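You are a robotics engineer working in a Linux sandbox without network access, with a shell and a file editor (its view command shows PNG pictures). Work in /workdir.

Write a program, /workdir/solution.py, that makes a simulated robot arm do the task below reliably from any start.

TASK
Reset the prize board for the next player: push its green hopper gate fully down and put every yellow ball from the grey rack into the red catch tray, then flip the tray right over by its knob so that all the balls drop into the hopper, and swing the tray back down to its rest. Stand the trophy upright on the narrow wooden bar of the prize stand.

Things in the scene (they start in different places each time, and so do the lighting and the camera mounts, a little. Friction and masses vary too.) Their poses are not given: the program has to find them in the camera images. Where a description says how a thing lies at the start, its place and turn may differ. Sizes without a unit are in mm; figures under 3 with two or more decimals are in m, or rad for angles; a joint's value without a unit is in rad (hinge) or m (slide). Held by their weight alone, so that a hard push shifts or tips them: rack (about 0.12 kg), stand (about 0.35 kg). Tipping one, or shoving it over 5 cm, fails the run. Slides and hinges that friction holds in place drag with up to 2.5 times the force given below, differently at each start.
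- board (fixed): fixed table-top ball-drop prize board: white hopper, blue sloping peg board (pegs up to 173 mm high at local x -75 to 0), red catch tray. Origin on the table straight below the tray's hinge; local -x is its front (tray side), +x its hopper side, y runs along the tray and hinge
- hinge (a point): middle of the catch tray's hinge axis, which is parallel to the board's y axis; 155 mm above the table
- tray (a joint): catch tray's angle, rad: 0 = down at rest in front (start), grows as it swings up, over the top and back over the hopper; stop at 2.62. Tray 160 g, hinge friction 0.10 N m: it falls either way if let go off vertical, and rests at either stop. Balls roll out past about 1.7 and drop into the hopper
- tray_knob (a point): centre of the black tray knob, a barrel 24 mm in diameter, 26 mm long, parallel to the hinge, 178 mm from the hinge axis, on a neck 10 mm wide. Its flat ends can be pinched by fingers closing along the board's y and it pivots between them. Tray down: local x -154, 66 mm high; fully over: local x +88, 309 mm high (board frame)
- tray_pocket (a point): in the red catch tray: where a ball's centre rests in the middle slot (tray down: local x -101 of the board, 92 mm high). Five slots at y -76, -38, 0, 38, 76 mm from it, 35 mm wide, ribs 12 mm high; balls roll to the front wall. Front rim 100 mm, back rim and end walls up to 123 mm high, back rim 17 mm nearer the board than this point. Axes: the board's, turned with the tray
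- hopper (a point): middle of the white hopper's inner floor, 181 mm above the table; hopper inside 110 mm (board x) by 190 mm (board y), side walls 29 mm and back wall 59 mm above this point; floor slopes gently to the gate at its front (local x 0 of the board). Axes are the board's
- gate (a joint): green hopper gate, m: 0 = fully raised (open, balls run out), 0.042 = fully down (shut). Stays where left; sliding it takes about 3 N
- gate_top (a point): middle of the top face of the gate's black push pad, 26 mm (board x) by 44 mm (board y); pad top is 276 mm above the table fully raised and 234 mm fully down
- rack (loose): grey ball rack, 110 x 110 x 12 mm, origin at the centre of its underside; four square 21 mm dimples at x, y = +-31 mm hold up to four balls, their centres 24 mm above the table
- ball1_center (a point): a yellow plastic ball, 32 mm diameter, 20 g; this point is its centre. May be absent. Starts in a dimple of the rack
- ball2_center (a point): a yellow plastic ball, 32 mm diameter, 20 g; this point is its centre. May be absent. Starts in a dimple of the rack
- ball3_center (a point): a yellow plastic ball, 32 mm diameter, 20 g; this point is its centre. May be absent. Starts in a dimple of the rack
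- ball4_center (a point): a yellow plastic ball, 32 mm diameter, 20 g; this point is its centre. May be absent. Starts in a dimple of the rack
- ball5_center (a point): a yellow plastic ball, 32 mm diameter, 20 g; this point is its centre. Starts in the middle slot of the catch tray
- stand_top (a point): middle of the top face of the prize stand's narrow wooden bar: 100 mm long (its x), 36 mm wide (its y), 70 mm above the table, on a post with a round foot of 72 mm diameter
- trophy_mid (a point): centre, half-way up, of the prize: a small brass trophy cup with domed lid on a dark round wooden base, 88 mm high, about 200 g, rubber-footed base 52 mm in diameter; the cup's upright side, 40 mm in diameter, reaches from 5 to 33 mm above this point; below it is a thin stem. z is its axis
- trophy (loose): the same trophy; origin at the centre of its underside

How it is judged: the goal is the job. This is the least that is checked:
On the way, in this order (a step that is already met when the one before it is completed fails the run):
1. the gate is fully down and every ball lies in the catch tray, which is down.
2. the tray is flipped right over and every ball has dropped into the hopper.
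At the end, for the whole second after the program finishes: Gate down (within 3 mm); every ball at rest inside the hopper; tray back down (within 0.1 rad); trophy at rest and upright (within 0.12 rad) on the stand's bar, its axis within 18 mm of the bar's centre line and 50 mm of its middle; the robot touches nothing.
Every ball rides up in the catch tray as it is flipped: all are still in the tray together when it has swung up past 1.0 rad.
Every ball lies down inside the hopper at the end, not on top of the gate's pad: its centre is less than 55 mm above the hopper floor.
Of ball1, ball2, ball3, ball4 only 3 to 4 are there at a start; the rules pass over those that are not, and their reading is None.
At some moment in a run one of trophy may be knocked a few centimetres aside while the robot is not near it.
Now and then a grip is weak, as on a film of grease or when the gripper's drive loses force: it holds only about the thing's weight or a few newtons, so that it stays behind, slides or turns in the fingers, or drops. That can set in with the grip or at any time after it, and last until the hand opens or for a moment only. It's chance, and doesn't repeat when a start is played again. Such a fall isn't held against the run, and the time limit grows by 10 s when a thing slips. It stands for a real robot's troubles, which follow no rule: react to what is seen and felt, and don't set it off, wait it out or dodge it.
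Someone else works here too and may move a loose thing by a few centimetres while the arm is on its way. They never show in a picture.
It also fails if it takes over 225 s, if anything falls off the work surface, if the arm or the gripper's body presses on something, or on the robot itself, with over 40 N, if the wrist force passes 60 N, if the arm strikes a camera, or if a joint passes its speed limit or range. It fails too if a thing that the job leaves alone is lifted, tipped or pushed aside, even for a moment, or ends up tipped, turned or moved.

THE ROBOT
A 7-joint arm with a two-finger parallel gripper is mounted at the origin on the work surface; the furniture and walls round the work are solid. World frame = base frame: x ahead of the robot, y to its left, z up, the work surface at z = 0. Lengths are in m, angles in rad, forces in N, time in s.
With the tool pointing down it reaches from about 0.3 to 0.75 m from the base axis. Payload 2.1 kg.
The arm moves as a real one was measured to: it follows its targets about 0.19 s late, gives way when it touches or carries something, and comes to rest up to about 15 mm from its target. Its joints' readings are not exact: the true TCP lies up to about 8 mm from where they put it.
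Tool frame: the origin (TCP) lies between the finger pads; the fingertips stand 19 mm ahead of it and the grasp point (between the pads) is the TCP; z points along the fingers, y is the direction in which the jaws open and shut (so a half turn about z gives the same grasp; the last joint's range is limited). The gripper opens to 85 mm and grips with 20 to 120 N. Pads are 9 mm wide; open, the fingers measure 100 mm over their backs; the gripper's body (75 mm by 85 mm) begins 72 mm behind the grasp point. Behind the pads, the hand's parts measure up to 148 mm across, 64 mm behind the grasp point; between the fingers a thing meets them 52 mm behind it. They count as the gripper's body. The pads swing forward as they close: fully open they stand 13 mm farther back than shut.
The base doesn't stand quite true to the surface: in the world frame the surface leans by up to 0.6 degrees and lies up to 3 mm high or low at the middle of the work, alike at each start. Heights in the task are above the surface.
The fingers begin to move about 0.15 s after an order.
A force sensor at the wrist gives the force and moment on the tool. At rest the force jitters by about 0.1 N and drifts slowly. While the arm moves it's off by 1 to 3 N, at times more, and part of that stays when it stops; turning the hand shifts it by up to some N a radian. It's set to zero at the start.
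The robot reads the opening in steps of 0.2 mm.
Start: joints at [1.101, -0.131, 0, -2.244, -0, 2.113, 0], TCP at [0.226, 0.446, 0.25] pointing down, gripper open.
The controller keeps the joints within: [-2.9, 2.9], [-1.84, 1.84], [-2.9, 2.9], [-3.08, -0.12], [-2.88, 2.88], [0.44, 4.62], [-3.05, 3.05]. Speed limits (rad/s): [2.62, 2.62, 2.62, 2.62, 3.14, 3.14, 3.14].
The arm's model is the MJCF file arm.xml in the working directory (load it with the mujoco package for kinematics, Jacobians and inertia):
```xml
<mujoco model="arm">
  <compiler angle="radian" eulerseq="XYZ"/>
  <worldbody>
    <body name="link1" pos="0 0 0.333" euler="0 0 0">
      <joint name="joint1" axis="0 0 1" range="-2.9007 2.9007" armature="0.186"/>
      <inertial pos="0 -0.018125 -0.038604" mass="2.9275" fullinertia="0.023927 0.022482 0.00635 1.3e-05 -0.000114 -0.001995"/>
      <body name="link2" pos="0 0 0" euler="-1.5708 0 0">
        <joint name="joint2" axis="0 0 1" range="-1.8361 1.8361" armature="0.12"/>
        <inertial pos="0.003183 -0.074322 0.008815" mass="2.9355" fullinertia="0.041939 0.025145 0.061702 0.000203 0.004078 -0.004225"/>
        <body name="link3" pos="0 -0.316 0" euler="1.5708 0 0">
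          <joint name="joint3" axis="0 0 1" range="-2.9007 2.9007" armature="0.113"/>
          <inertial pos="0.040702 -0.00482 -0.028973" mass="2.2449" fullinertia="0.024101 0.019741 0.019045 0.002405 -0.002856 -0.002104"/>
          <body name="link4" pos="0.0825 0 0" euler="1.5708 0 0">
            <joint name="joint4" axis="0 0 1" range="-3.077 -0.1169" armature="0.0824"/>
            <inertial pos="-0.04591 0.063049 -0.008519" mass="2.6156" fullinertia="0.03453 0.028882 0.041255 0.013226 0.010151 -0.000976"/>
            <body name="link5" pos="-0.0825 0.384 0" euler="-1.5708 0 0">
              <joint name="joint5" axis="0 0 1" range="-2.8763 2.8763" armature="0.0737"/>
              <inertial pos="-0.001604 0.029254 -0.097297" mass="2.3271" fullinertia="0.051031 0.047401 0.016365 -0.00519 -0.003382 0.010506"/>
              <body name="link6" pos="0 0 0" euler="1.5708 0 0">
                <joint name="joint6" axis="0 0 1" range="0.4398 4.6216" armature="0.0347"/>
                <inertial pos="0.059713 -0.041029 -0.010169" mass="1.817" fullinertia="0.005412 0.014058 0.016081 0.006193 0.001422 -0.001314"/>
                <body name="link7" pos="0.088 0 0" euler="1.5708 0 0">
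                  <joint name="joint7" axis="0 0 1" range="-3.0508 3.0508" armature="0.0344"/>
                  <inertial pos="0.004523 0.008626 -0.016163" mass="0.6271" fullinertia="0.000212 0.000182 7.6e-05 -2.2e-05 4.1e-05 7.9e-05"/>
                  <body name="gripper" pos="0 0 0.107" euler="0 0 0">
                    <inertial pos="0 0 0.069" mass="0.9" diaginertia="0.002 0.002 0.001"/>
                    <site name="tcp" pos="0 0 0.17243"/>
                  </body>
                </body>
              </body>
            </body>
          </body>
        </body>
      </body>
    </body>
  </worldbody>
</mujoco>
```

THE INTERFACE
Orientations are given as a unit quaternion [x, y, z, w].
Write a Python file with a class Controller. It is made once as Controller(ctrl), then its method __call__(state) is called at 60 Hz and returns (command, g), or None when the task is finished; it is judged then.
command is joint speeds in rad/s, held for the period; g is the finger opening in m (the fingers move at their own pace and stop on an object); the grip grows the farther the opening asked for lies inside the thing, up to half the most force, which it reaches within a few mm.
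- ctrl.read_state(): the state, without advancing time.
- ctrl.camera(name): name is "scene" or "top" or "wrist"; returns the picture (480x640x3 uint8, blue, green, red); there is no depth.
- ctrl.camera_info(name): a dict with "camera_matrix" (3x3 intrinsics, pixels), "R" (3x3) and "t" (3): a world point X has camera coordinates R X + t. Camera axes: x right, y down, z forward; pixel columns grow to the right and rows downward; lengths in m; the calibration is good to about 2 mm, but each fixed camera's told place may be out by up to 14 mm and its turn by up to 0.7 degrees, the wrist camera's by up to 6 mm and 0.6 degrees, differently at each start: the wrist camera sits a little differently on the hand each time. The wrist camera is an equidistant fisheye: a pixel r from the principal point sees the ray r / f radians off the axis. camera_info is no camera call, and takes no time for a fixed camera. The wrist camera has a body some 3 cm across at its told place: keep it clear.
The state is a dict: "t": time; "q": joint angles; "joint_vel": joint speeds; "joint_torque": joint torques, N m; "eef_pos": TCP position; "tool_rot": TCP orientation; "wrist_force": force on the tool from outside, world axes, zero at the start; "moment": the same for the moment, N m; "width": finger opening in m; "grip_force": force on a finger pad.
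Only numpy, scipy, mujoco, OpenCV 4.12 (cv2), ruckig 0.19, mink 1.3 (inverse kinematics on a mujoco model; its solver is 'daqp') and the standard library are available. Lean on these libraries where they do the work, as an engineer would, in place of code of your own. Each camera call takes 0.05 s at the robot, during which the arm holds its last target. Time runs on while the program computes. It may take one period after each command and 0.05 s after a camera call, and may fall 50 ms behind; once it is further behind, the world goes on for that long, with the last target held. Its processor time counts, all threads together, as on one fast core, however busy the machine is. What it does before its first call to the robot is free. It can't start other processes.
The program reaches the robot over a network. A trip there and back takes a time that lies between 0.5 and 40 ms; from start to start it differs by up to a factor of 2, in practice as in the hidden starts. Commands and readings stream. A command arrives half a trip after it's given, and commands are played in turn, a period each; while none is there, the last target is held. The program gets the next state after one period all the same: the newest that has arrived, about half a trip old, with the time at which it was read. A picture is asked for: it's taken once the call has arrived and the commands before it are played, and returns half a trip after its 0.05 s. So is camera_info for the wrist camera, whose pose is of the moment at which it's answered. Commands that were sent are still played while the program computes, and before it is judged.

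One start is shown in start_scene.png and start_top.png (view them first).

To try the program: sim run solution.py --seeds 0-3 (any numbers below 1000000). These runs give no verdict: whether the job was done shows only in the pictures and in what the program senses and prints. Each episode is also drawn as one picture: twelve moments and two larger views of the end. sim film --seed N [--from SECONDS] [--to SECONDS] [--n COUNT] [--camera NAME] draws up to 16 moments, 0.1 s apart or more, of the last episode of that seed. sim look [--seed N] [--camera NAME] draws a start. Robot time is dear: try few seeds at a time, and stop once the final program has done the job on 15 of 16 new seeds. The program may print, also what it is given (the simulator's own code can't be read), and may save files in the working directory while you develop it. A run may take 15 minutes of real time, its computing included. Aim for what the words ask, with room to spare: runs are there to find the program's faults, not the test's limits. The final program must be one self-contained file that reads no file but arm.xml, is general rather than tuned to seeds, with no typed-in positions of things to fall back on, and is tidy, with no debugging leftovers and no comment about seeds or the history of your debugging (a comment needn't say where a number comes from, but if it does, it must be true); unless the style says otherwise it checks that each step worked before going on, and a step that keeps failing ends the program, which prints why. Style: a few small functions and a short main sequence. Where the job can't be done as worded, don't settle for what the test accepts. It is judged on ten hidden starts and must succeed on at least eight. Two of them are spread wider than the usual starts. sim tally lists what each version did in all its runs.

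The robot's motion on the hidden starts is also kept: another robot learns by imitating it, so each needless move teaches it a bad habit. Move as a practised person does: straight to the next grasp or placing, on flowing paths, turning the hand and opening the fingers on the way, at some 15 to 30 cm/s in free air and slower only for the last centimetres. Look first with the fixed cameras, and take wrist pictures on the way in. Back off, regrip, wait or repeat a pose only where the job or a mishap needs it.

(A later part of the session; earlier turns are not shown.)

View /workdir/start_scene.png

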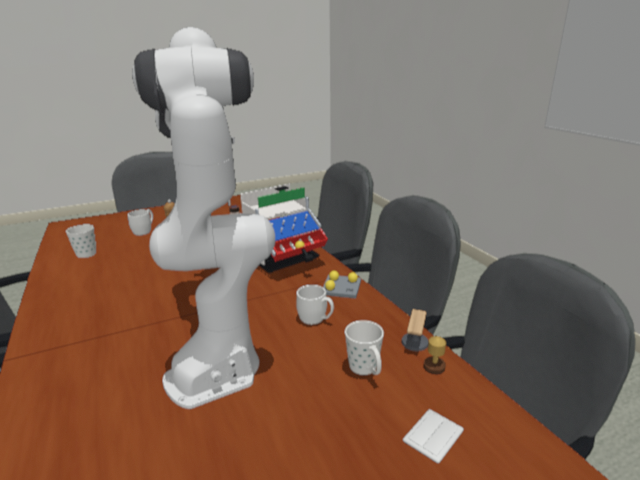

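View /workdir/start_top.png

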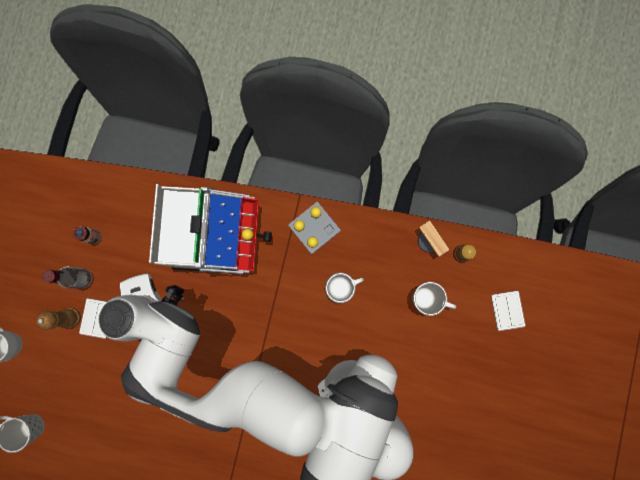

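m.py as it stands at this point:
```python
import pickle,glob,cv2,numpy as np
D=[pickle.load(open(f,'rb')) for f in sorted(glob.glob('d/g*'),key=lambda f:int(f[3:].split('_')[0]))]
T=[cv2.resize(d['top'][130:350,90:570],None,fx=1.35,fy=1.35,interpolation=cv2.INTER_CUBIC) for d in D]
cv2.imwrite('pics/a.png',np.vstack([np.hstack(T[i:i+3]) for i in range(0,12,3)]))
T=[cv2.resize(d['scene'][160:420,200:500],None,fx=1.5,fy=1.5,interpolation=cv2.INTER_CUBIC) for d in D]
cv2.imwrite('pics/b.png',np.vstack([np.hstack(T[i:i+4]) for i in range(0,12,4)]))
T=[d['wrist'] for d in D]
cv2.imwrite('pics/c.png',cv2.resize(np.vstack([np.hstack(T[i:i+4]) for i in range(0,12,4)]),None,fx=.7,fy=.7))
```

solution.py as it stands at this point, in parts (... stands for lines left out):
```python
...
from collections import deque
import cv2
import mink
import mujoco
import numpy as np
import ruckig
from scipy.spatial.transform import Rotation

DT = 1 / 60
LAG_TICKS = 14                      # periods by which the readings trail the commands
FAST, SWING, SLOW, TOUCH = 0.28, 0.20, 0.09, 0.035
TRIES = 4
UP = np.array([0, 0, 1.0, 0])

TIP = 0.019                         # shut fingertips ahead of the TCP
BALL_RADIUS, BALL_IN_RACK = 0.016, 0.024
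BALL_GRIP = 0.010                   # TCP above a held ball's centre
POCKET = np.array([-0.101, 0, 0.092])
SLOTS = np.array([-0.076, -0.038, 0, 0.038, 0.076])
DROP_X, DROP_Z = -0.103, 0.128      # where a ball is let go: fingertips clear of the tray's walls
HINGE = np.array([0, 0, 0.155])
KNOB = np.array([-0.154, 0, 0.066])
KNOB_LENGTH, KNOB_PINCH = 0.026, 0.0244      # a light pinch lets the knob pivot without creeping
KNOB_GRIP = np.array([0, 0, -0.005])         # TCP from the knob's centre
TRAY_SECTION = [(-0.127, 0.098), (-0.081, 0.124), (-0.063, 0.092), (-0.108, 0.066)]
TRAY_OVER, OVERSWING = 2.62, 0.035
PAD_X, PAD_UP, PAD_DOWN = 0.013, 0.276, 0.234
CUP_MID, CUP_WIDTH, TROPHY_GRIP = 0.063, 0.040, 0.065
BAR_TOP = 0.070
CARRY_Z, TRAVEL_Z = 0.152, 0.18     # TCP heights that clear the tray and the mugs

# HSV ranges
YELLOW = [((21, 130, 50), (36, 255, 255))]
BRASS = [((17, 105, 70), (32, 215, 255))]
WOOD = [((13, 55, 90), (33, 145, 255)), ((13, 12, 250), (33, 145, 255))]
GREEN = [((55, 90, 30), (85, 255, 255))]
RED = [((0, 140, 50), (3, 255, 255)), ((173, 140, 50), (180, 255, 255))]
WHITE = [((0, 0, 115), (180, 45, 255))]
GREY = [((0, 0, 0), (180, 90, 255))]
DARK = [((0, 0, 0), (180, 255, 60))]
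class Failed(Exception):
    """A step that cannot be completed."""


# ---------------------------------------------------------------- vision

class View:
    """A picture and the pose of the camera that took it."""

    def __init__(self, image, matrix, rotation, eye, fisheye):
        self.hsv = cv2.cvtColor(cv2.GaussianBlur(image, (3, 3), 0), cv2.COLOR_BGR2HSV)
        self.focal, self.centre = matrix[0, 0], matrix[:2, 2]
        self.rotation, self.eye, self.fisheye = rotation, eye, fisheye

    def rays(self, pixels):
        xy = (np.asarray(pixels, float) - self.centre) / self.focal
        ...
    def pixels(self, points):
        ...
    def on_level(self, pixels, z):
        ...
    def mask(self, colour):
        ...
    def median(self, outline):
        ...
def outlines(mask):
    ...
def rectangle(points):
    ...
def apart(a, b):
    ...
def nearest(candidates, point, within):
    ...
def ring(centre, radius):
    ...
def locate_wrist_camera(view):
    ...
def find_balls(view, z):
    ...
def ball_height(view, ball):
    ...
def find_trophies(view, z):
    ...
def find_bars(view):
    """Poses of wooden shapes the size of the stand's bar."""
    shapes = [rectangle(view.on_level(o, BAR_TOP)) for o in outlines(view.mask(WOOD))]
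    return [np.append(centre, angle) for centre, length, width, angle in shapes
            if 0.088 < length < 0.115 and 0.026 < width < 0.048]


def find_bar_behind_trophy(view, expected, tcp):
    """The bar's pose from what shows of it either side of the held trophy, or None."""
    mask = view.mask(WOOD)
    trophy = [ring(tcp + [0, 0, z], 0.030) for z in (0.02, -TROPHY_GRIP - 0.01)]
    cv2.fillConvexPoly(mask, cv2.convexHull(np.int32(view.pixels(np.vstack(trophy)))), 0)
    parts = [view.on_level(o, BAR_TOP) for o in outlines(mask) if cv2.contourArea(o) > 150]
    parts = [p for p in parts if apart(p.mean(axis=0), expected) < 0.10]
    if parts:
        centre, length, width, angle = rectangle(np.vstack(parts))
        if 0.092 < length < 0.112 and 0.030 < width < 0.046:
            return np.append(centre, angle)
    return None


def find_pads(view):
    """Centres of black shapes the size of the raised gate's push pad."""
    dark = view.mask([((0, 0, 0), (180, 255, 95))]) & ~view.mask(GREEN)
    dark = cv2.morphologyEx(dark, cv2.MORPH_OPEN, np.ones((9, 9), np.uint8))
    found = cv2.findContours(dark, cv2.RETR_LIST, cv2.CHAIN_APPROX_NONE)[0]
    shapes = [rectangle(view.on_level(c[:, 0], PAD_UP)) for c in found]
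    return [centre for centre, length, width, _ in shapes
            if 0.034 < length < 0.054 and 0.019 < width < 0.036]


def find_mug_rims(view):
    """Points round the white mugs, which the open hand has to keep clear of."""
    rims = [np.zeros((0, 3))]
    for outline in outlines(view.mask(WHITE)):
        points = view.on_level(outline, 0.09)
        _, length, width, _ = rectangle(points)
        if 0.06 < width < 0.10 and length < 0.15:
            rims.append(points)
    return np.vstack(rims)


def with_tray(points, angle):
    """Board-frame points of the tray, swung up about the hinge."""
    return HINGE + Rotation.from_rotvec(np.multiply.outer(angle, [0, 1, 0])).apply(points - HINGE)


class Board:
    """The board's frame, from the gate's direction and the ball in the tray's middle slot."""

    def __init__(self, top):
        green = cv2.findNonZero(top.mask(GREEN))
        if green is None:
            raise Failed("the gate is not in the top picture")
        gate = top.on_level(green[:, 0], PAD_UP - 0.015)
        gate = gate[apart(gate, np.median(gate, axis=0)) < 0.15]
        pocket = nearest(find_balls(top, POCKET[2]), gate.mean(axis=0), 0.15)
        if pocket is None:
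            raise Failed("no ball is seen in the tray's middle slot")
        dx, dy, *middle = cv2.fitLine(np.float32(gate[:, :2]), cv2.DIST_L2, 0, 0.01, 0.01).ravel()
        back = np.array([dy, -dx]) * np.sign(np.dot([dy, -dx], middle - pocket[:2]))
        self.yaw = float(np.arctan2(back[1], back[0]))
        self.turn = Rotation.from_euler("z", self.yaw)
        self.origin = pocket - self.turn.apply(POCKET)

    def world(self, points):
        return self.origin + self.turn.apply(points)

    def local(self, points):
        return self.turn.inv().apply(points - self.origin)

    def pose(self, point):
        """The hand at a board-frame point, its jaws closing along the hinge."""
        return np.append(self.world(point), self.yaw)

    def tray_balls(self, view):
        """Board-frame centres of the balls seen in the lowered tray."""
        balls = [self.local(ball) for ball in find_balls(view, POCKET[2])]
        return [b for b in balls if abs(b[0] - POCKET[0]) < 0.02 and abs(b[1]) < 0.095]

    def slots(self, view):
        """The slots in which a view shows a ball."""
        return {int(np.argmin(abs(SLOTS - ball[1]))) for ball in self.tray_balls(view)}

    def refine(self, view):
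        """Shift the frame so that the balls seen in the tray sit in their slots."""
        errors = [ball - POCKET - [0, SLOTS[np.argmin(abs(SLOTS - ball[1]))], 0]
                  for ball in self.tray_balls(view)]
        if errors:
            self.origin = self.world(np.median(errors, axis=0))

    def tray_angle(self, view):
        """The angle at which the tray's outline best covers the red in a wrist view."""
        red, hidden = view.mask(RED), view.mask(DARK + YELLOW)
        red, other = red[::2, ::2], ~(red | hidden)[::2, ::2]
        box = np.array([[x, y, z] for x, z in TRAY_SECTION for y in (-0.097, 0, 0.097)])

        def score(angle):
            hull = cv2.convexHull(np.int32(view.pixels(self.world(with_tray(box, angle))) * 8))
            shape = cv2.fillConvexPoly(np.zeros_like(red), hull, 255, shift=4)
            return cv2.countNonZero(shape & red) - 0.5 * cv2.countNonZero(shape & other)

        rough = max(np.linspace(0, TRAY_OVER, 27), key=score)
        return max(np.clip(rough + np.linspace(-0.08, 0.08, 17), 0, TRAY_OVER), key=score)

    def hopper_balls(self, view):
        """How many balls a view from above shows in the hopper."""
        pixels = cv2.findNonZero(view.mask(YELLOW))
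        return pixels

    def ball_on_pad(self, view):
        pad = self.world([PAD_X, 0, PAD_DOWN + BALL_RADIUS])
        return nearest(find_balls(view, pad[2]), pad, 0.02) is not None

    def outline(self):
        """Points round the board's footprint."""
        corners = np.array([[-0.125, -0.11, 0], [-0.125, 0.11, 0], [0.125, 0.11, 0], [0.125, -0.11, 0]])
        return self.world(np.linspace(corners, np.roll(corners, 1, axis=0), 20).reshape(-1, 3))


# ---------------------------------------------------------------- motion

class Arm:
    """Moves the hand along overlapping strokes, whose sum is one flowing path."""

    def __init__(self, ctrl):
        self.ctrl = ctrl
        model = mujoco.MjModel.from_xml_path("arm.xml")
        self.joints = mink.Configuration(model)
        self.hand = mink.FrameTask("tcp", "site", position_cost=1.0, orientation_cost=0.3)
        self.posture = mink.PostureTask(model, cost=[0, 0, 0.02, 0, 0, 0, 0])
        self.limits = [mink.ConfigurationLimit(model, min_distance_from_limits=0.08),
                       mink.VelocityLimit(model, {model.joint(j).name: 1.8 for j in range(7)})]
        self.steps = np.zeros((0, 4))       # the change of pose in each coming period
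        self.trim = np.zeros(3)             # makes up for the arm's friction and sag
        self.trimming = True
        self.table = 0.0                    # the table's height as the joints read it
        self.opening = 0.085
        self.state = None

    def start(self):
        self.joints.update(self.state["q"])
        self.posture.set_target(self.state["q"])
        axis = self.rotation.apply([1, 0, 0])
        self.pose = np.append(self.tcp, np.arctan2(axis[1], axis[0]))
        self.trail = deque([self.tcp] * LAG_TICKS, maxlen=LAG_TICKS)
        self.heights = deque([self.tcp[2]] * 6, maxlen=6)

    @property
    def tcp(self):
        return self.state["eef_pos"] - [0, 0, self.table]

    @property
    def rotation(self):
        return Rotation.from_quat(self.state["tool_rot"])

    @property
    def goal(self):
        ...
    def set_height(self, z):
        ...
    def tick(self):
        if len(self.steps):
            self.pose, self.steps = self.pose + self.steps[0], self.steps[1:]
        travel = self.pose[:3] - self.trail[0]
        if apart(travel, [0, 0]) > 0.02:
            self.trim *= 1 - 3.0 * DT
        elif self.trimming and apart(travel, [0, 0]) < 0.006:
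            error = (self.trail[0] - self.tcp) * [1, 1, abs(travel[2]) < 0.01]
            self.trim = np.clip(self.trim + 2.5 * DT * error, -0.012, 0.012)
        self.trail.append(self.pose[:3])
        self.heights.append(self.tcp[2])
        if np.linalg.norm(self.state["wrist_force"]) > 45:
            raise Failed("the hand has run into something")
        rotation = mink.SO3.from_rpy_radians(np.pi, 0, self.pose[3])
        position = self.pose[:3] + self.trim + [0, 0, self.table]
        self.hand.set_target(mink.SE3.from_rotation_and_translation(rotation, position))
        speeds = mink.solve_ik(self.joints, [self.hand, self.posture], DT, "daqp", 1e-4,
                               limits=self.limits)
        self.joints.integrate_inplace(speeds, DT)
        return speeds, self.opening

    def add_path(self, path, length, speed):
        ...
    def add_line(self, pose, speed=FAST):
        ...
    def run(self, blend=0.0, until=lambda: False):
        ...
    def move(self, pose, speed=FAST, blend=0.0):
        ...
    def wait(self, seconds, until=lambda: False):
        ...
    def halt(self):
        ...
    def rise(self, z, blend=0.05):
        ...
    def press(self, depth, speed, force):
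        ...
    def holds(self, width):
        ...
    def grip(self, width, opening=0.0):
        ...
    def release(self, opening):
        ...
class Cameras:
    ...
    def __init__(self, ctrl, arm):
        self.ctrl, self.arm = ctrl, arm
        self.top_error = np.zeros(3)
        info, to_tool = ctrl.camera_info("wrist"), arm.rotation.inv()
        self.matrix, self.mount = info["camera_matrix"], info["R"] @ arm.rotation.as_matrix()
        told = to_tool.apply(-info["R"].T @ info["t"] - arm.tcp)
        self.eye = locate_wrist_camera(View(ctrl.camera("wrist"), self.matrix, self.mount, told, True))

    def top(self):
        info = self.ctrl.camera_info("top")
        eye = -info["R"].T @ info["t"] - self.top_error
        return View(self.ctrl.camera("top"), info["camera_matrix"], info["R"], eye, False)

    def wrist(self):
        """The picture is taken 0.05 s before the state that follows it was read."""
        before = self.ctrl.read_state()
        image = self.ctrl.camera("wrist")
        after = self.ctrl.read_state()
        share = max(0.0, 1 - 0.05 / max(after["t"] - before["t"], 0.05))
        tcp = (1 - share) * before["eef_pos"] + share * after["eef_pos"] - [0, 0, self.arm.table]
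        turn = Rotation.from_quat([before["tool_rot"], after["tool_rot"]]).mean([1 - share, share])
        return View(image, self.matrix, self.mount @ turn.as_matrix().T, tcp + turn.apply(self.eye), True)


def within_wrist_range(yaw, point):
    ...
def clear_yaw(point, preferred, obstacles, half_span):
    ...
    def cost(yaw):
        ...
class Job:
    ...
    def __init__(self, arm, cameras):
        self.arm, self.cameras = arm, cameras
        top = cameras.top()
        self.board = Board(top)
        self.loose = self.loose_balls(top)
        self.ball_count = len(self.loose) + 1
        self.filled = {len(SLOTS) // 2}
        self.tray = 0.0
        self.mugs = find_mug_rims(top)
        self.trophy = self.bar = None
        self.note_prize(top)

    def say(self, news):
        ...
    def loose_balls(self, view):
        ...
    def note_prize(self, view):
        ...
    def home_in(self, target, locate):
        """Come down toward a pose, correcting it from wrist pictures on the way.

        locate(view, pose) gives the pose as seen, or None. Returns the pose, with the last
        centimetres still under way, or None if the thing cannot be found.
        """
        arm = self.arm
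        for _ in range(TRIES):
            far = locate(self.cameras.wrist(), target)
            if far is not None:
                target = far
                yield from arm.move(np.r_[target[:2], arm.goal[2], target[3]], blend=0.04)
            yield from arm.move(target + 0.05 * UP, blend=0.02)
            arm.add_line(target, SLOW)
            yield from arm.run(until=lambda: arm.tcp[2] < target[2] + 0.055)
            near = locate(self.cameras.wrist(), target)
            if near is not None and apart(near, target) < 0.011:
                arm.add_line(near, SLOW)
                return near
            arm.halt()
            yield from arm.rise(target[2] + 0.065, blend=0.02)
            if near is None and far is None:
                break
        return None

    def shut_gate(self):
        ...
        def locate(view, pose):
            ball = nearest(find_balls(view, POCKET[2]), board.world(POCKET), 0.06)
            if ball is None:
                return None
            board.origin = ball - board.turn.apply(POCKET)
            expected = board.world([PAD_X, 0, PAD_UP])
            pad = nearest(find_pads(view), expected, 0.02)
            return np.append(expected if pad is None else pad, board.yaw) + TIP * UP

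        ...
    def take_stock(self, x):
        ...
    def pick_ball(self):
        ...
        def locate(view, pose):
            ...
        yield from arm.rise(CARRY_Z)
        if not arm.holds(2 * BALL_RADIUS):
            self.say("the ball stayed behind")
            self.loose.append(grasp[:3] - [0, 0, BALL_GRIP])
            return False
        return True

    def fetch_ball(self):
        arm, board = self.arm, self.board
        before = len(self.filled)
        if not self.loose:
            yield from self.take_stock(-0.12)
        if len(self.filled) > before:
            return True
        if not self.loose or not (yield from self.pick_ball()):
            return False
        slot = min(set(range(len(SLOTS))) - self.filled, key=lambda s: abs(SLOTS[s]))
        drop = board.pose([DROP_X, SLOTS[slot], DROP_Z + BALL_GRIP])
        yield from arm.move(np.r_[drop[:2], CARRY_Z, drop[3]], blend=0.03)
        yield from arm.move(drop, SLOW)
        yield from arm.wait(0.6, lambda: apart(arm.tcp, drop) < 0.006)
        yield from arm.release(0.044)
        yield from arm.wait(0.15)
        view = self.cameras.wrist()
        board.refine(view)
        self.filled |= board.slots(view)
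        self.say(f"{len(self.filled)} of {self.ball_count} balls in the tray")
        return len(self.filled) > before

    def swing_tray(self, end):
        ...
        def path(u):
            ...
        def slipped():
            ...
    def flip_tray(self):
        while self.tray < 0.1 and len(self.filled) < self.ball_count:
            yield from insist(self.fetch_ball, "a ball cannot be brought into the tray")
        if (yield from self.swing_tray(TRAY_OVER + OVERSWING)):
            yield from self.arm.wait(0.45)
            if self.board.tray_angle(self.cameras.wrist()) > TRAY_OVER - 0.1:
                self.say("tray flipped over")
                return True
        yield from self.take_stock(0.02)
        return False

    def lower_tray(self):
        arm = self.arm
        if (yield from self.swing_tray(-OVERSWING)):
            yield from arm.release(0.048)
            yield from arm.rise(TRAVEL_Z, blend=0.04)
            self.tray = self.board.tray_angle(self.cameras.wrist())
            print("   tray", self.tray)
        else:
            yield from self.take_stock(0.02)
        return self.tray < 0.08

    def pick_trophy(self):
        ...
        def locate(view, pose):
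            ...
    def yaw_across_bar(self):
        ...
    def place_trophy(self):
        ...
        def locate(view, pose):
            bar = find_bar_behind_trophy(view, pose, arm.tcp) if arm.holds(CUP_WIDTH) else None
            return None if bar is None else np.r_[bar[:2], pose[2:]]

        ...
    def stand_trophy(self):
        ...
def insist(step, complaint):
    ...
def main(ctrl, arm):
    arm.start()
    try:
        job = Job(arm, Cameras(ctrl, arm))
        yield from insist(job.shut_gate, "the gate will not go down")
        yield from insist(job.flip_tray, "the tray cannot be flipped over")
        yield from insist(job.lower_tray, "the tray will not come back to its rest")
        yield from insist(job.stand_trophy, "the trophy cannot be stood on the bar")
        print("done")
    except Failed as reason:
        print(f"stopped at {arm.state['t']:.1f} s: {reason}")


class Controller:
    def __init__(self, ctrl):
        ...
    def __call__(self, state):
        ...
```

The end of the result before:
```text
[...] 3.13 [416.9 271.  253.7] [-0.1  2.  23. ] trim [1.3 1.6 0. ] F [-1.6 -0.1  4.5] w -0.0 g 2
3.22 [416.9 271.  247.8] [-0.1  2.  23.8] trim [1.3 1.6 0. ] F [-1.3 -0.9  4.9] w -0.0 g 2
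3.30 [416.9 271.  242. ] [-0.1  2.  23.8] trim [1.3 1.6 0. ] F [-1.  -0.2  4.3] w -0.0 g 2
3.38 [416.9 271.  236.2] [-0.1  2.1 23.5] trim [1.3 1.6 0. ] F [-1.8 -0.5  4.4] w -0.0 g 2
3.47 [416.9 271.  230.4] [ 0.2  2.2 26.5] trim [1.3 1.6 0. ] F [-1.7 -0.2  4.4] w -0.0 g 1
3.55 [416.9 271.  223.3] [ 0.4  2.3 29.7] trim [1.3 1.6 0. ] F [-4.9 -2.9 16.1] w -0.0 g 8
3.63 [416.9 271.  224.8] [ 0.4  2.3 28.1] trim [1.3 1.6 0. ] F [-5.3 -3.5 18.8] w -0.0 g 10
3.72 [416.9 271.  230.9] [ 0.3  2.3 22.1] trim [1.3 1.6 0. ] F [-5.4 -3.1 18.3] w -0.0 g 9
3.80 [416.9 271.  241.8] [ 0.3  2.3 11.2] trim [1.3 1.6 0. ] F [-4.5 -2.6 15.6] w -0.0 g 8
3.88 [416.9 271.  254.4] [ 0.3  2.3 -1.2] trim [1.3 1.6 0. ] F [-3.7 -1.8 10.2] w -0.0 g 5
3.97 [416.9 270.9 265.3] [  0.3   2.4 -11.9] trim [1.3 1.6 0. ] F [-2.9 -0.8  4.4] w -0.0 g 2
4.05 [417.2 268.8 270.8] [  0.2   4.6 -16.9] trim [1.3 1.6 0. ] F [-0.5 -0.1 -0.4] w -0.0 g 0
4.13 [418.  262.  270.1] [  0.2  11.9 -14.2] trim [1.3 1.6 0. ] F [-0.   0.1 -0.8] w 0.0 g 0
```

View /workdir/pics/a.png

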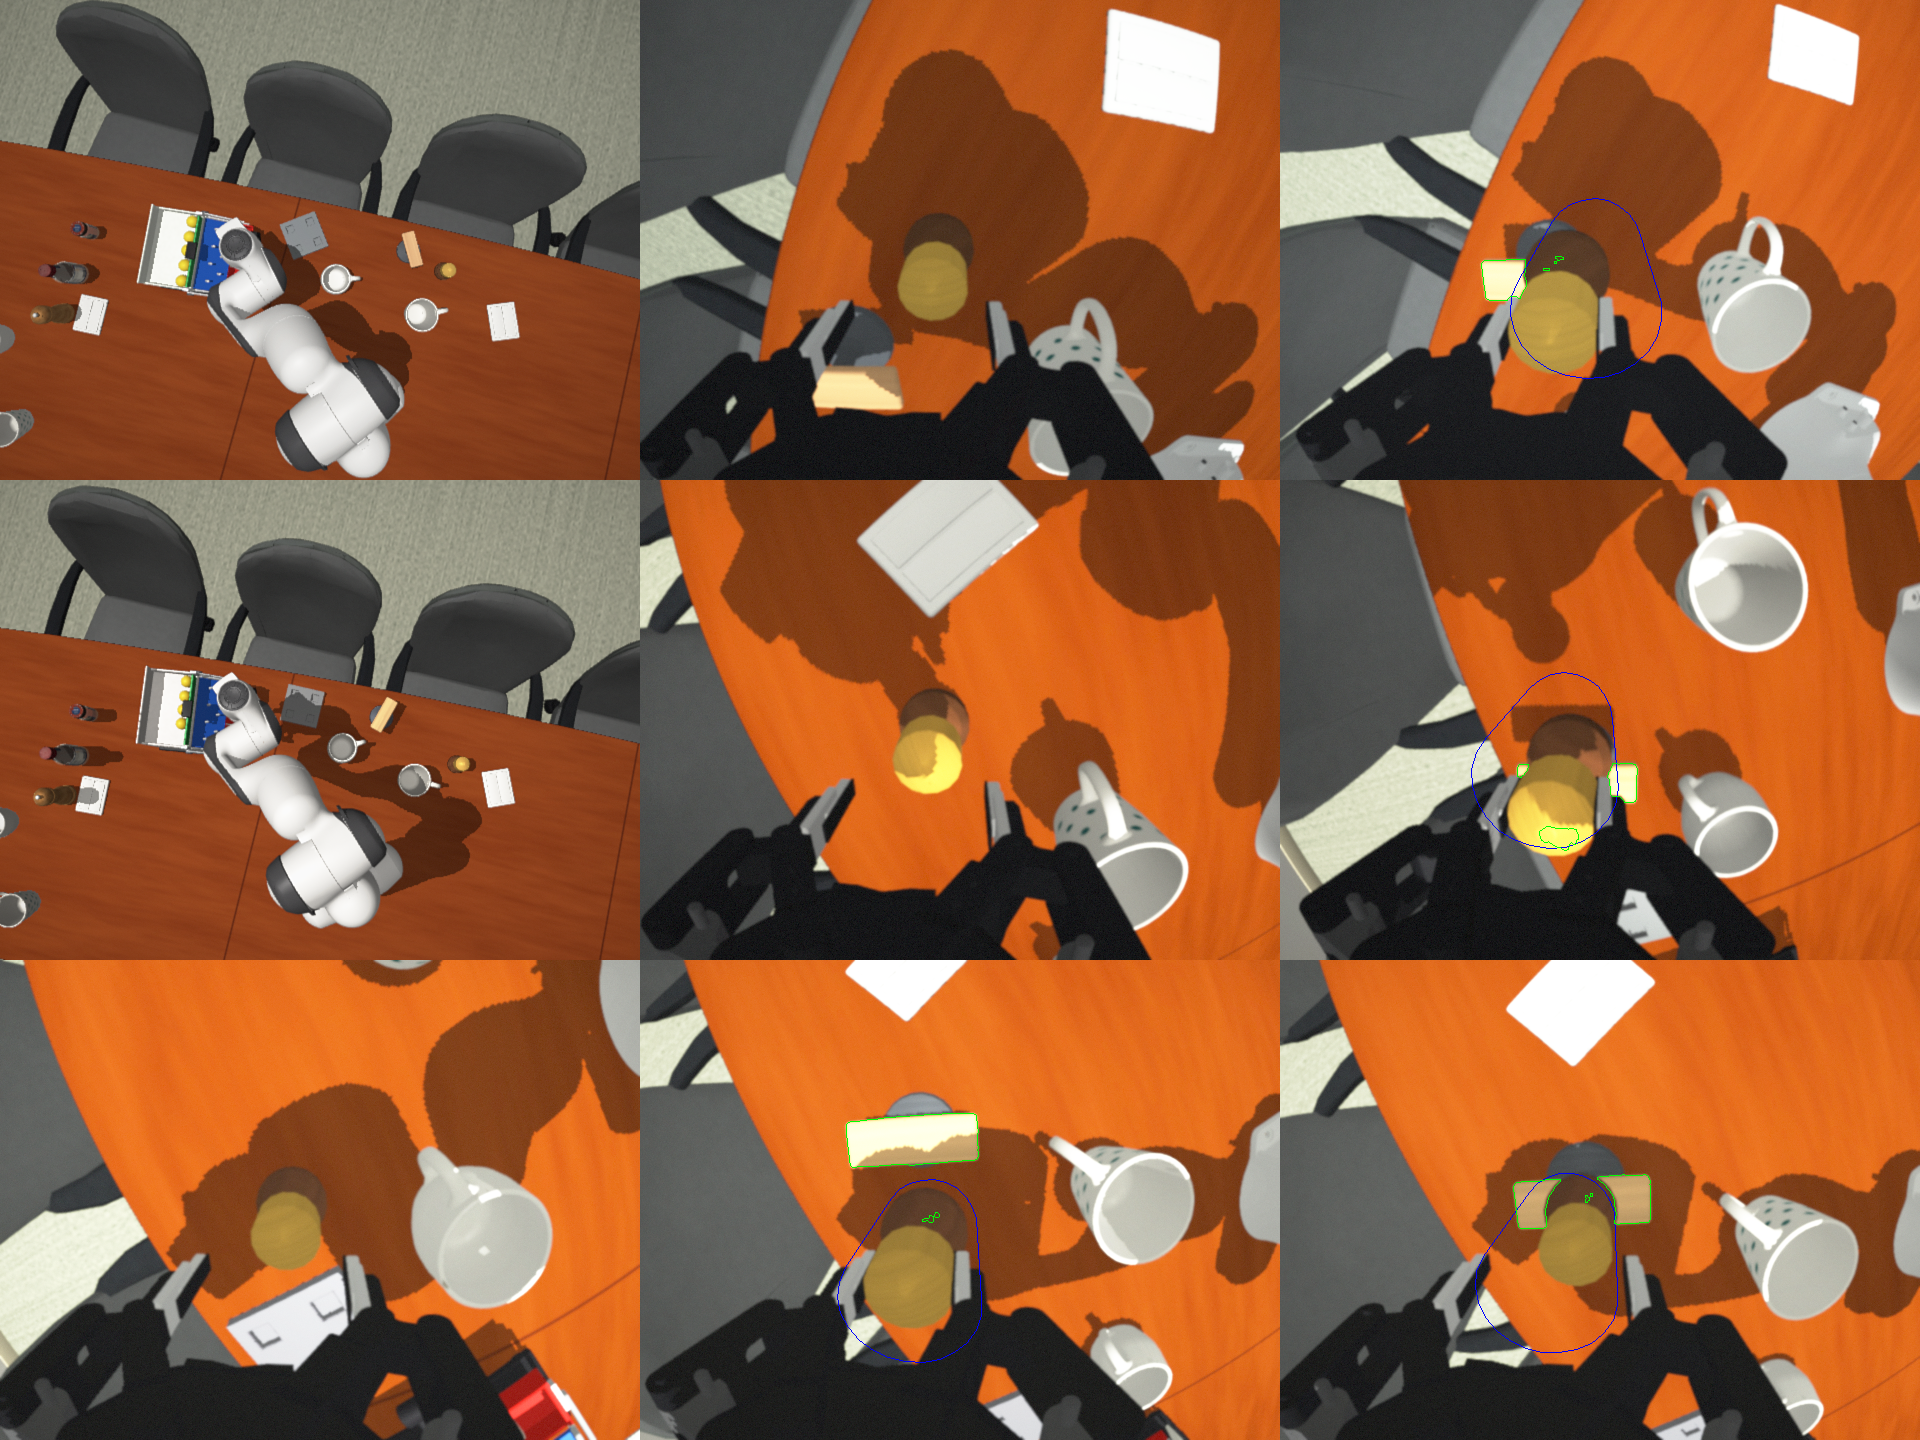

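```bash
cd /workdir; python - <<'E'
s=open('solution.py').read()
def rep(a,b):
    global s
    assert s.count(a)==1,a
    s=s.replace(a,b)
a=s.index('def find_bar_behind');b=s.index('def find_pads')
s=s[:a]+'''def find_bar_behind_trophy(view, expected):
    """The bar's middle from what shows of it beside the held trophy, or None."""
    mask, base = view.mask(WOOD), view.tcp - [0, 0, TROPHY_GRIP]
    trophy = np.vstack([ring(base, 0.027), ring(base + [0, 0, 0.088], 0.022)])
    cv2.fillConvexPoly(mask, cv2.convexHull(np.int32(view.pixels(trophy))), 0)
    parts = [view.on_level(o, BAR_TOP) for o in outlines(mask) if cv2.contourArea(o) > 120]
    parts = [part for part in parts if apart(part.mean(axis=0), expected) < 0.10]
    if not parts:
        return None
    points = np.vstack(parts)
    centre, length, width, _ = rectangle(points)
    if 0.092 < length < 0.112 and 0.030 < width < 0.046:
        return centre
    along = np.array([np.cos(expected[3]), np.sin(expected[3]), 0])
    along *= np.sign(along @ (centre - view.on_level(view.pixels(base), BAR_TOP)))
    one_end = len(parts) == 1 and 0.030 < np.ptp(np.cross(points, along)[:, 2]) < 0.046
    if one_end and apart(view.tcp, expected) < 0.025:
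        return centre + along * (np.max((points - centre) @ along) - BAR_LENGTH / 2)
    return None


'''+s[b:]
rep('BAR_TOP = 0.070\n','BAR_TOP, BAR_LENGTH = 0.070, 0.100\n')
rep('''            bar = find_bar_behind_trophy(view, pose, arm.tcp) if arm.holds(CUP_WIDTH) else None
''','''            bar = find_bar_behind_trophy(view, np.r_[pose[:3], self.bar[3]]) if arm.holds(CUP_WIDTH) else None
''')
rep('''eye, fisheye):
        self.hsv''','''eye, tcp=None):
        self.hsv''')
rep('self.rotation, self.eye, self.fisheye = rotation, eye, fisheye','self.rotation, self.eye, self.tcp = rotation, eye, tcp\n        self.fisheye = tcp is not None')
rep('"""A picture and the pose of the camera that took it."""','"""A picture, the pose of the camera and, for the wrist camera, where the TCP was."""')
rep('''        info, to_tool = ctrl.camera_info("wrist"), arm.rotation.inv()
        self.matrix, self.mount = info["camera_matrix"], info["R"] @ arm.rotation.as_matrix()
        told = to_tool.apply(-info["R"].T @ info["t"] - arm.tcp)
        self.eye = locate_wrist_camera(View(ctrl.camera("wrist"), self.matrix, self.mount, told, True))
''','''        info, tool = ctrl.camera_info("wrist"), Rotation.from_quat(arm.state["tool_rot"])
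        self.matrix, self.mount = info["camera_matrix"], info["R"] @ tool.as_matrix()
        told = tool.inv().apply(-info["R"].T @ info["t"] - arm.tcp)
        fingers = View(ctrl.camera("wrist"), self.matrix, self.mount, told, np.zeros(3))
        self.eye = locate_wrist_camera(fingers)
''')
rep('info["R"], eye, False)','info["R"], eye)')
rep('''        return View(image, self.matrix, self.mount @ turn.as_matrix().T, tcp + turn.apply(self.eye), True)''','''        turn = turn * Rotation.from_euler("z", HAND_TWIST)
        return View(image, self.matrix, self.mount @ turn.as_matrix().T, tcp + turn.apply(self.eye), tcp)''')
rep('''        axis = self.rotation.apply([1, 0, 0])
        self.pose = np.append(self.tcp, np.arctan2(axis[1], axis[0]))''','''        axis = Rotation.from_quat(self.state["tool_rot"]).apply([1, 0, 0])
        self.pose = np.append(self.tcp, np.arctan2(axis[1], axis[0]) - HAND_TWIST)''')
rep('''    @property
    def rotation(self):
        return Rotation.from_quat(self.state["tool_rot"])

''','')
rep('np.pi, 0, self.pose[3])','np.pi, 0, self.pose[3] + HAND_TWIST)')
rep('''TIP = 0.019 ''','''HAND_TWIST = 0.038                  # the hand's turn about its axis beyond what the joints read
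TIP = 0.019 ''')
rep('PAD_X, PAD_UP, PAD_DOWN = 0.013,','PAD_X, PAD_UP, PAD_DOWN = 0.0,')
rep("expected, 0.02)","expected, 0.03)")
rep('''                yield from arm.move(np.r_[target[:2], arm.goal[2], target[3]], blend=0.04)
''','''                room = arm.goal[2] - target[2] - 0.05
                yield from arm.move(np.r_[target[:2], arm.goal[2], target[3]], blend=0.01 + 0.5 * room)
''')
rep('until=lambda: arm.tcp[2] < target[2] + 0.055)','until=lambda: arm.tcp[2] + 2 * apart(arm.tcp, target) < target[2] + 0.065)')
rep('''            yield from arm.rise(target[2] + 0.065, blend=0.02)
''','''            yield from arm.rise(target[2] + 0.06, blend=0.01)
''')
rep('''            yield from arm.release(0.048)
            yield from arm.rise(TRAVEL_Z, blend=0.04)
            self.tray = self.board.tray_angle(self.cameras.wrist())
            print("   tray", self.tray)
''','''            yield from arm.release(0.048)
            yield from arm.rise(TRAVEL_Z, blend=0.04)
            self.tray = self.board.tray_angle(self.cameras.wrist())
            print("   tray", self.tray)
''')
rep('def find_mug_rims(view):','def find_mug_rims(view, balls):')
rep('if 0.06 < width < 0.10 and length < 0.15:','holds_balls = any(apart(points, ball).min() < 0.04 for ball in balls)\n        if 0.06 < width < 0.10 and length < 0.15 and not holds_balls:')
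rep('find_mug_rims(top)','find_mug_rims(top, self.loose)')
open('solution.py','w').write(s)
E
cat > fit.py <<'E'
from solution import *
import solution,pickle
from scipy.optimize import minimize
S=[];T=[]
for f in ('6055','5993','9082','3436'):
    L,P=pickle.load(open('d/r%s.pkl'%f,'rb'));V=[]
    for p in P:
        K,R,eye,fish=p['a']
        if fish and p['k']>0:
            z=R.T@np.array([0,0,0]);mount=P[0]['a'][1];Rt=R.T@mount;tcp=eye-Rt@np.array([-.0812,-.0245,-.150]);Rn=Rt@Rotation.from_euler('z',HAND_TWIST).as_matrix()
            V.append(View(p['im'],K,mount@Rn.T,tcp+Rn@Rt.T@(eye-tcp),tcp))
        else: V.append(View(p['im'],K,R,eye))
    b=Board(V[1]);ball=nearest(find_balls(V[3],POCKET[2]),b.world(POCKET),.06);b.origin=ball-b.turn.apply(POCKET)
    for p,v in zip(P,V):
        if p['who']=='fetch_ball':o=b.origin;b.refine(v);print(f,np.round(b.local(o)*1e3,1),np.round([x[:2]*1e3 for x in b.tray_balls(v)]).tolist())
    print('pad',[b.local(p) for p in find_pads(V[3])])
    seen=set()
    for p,v in zip(P,V):
        if p['who'] in('fetch_ball','lower_tray','flip_tray') and p['who'] not in seen:
            seen.add(p['who']);a=2.62*(p['who']=='flip_tray');im=p['im'].copy()
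            box = np.array([[x, y, z] for x, z in TRAY_SECTION for y in (-0.097, 0, 0.097)])
            cv2.polylines(im,[cv2.convexHull(np.int32(v.pixels(b.world(with_tray(box,a)))))],True,(0,255,0))
            cv2.circle(im,np.int32(v.pixels(b.world(with_tray(KNOB,a)))),3,(0,255,0));T.append(im[100:420]);print(p['who'],b.tray_angle(v))
cv2.imwrite('pics/a.png',np.vstack([np.hstack(T[i:i+3]) for i in range(0,12,3)]))
E
python fit.py
```

View /workdir/pics/a.png

```text
6055 [ 0.3 -5.2 -0. ] [[-101.0, -38.0], [-101.0, 0.0]]
6055 [-1.  -2.6  0. ] [[-100.0, -37.0], [-101.0, -1.0], [-101.0, 38.0]]
6055 [1.3 2.2 0. ] [[-100.0, -75.0], [-101.0, -36.0], [-101.0, -1.0], [-102.0, 37.0]]
6055 [-1.7 -1.5  0. ] [[-99.0, -79.0], [-101.0, 38.0], [-102.0, 79.0]]
pad [array([-4.00367231e-03,  4.67118434e-05,  2.76000000e-01])]
fetch_ball 0.0
flip_tray 2.5592307692307696
lower_tray 0.03
5993 [-1.9 -4.5  0. ] [[-101.0, -39.0], [-101.0, 1.0]]
5993 [-0. -1.  0.] [[-101.0, 1.0], [-100.0, -41.0], [-101.0, 38.0]]
5993 [0.3 2.2 0. ] [[-96.0, -78.0], [-101.0, -39.0], [-101.0, 2.0], [-101.0, 39.0]]
pad [array([-0.00237426,  0.0028923 ,  0.276     ])]
fetch_ball 0.0
flip_tray 2.6100000000000003
lower_tray 0.050769230769230775
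9082 [-1.7 -1.6 -0. ] [[-101.0, -38.0], [-101.0, 0.0]]
9082 [ 0.1 -0.8  0. ] [[-97.0, 36.0], [-101.0, 0.0], [-101.0, -36.0]]
9082 [0.4 0.3 0. ] [[-101.0, -36.0], [-101.0, -76.0], [-101.0, -0.0], [-101.0, 35.0]]
pad [array([-0.00357266,  0.00120782,  0.276     ])]
fetch_ball 0.0
flip_tray 2.62
lower_tray 0.020000000000000004
3436 [-0.9 -5.2  0. ] [[-101.0, -37.0], [-101.0, -1.0]]
3436 [-0.7  0.4  0. ] [[-101.0, -41.0], [-101.0, -0.0], [-102.0, 39.0]]
3436 [0.9 2.6 0. ] [[-101.0, -78.0], [-101.0, -39.0], [-101.0, 1.0], [-101.0, 39.0]]
3436 [-1.1 -2.6  0. ] [[-97.0, 74.0], [-101.0, -0.0], [-101.0, 39.0]]
pad [array([-0.00397994, -0.00075578,  0.276     ])]
fetch_ball 0.0
flip_tray 2.5700000000000003
lower_tray 0.0
```

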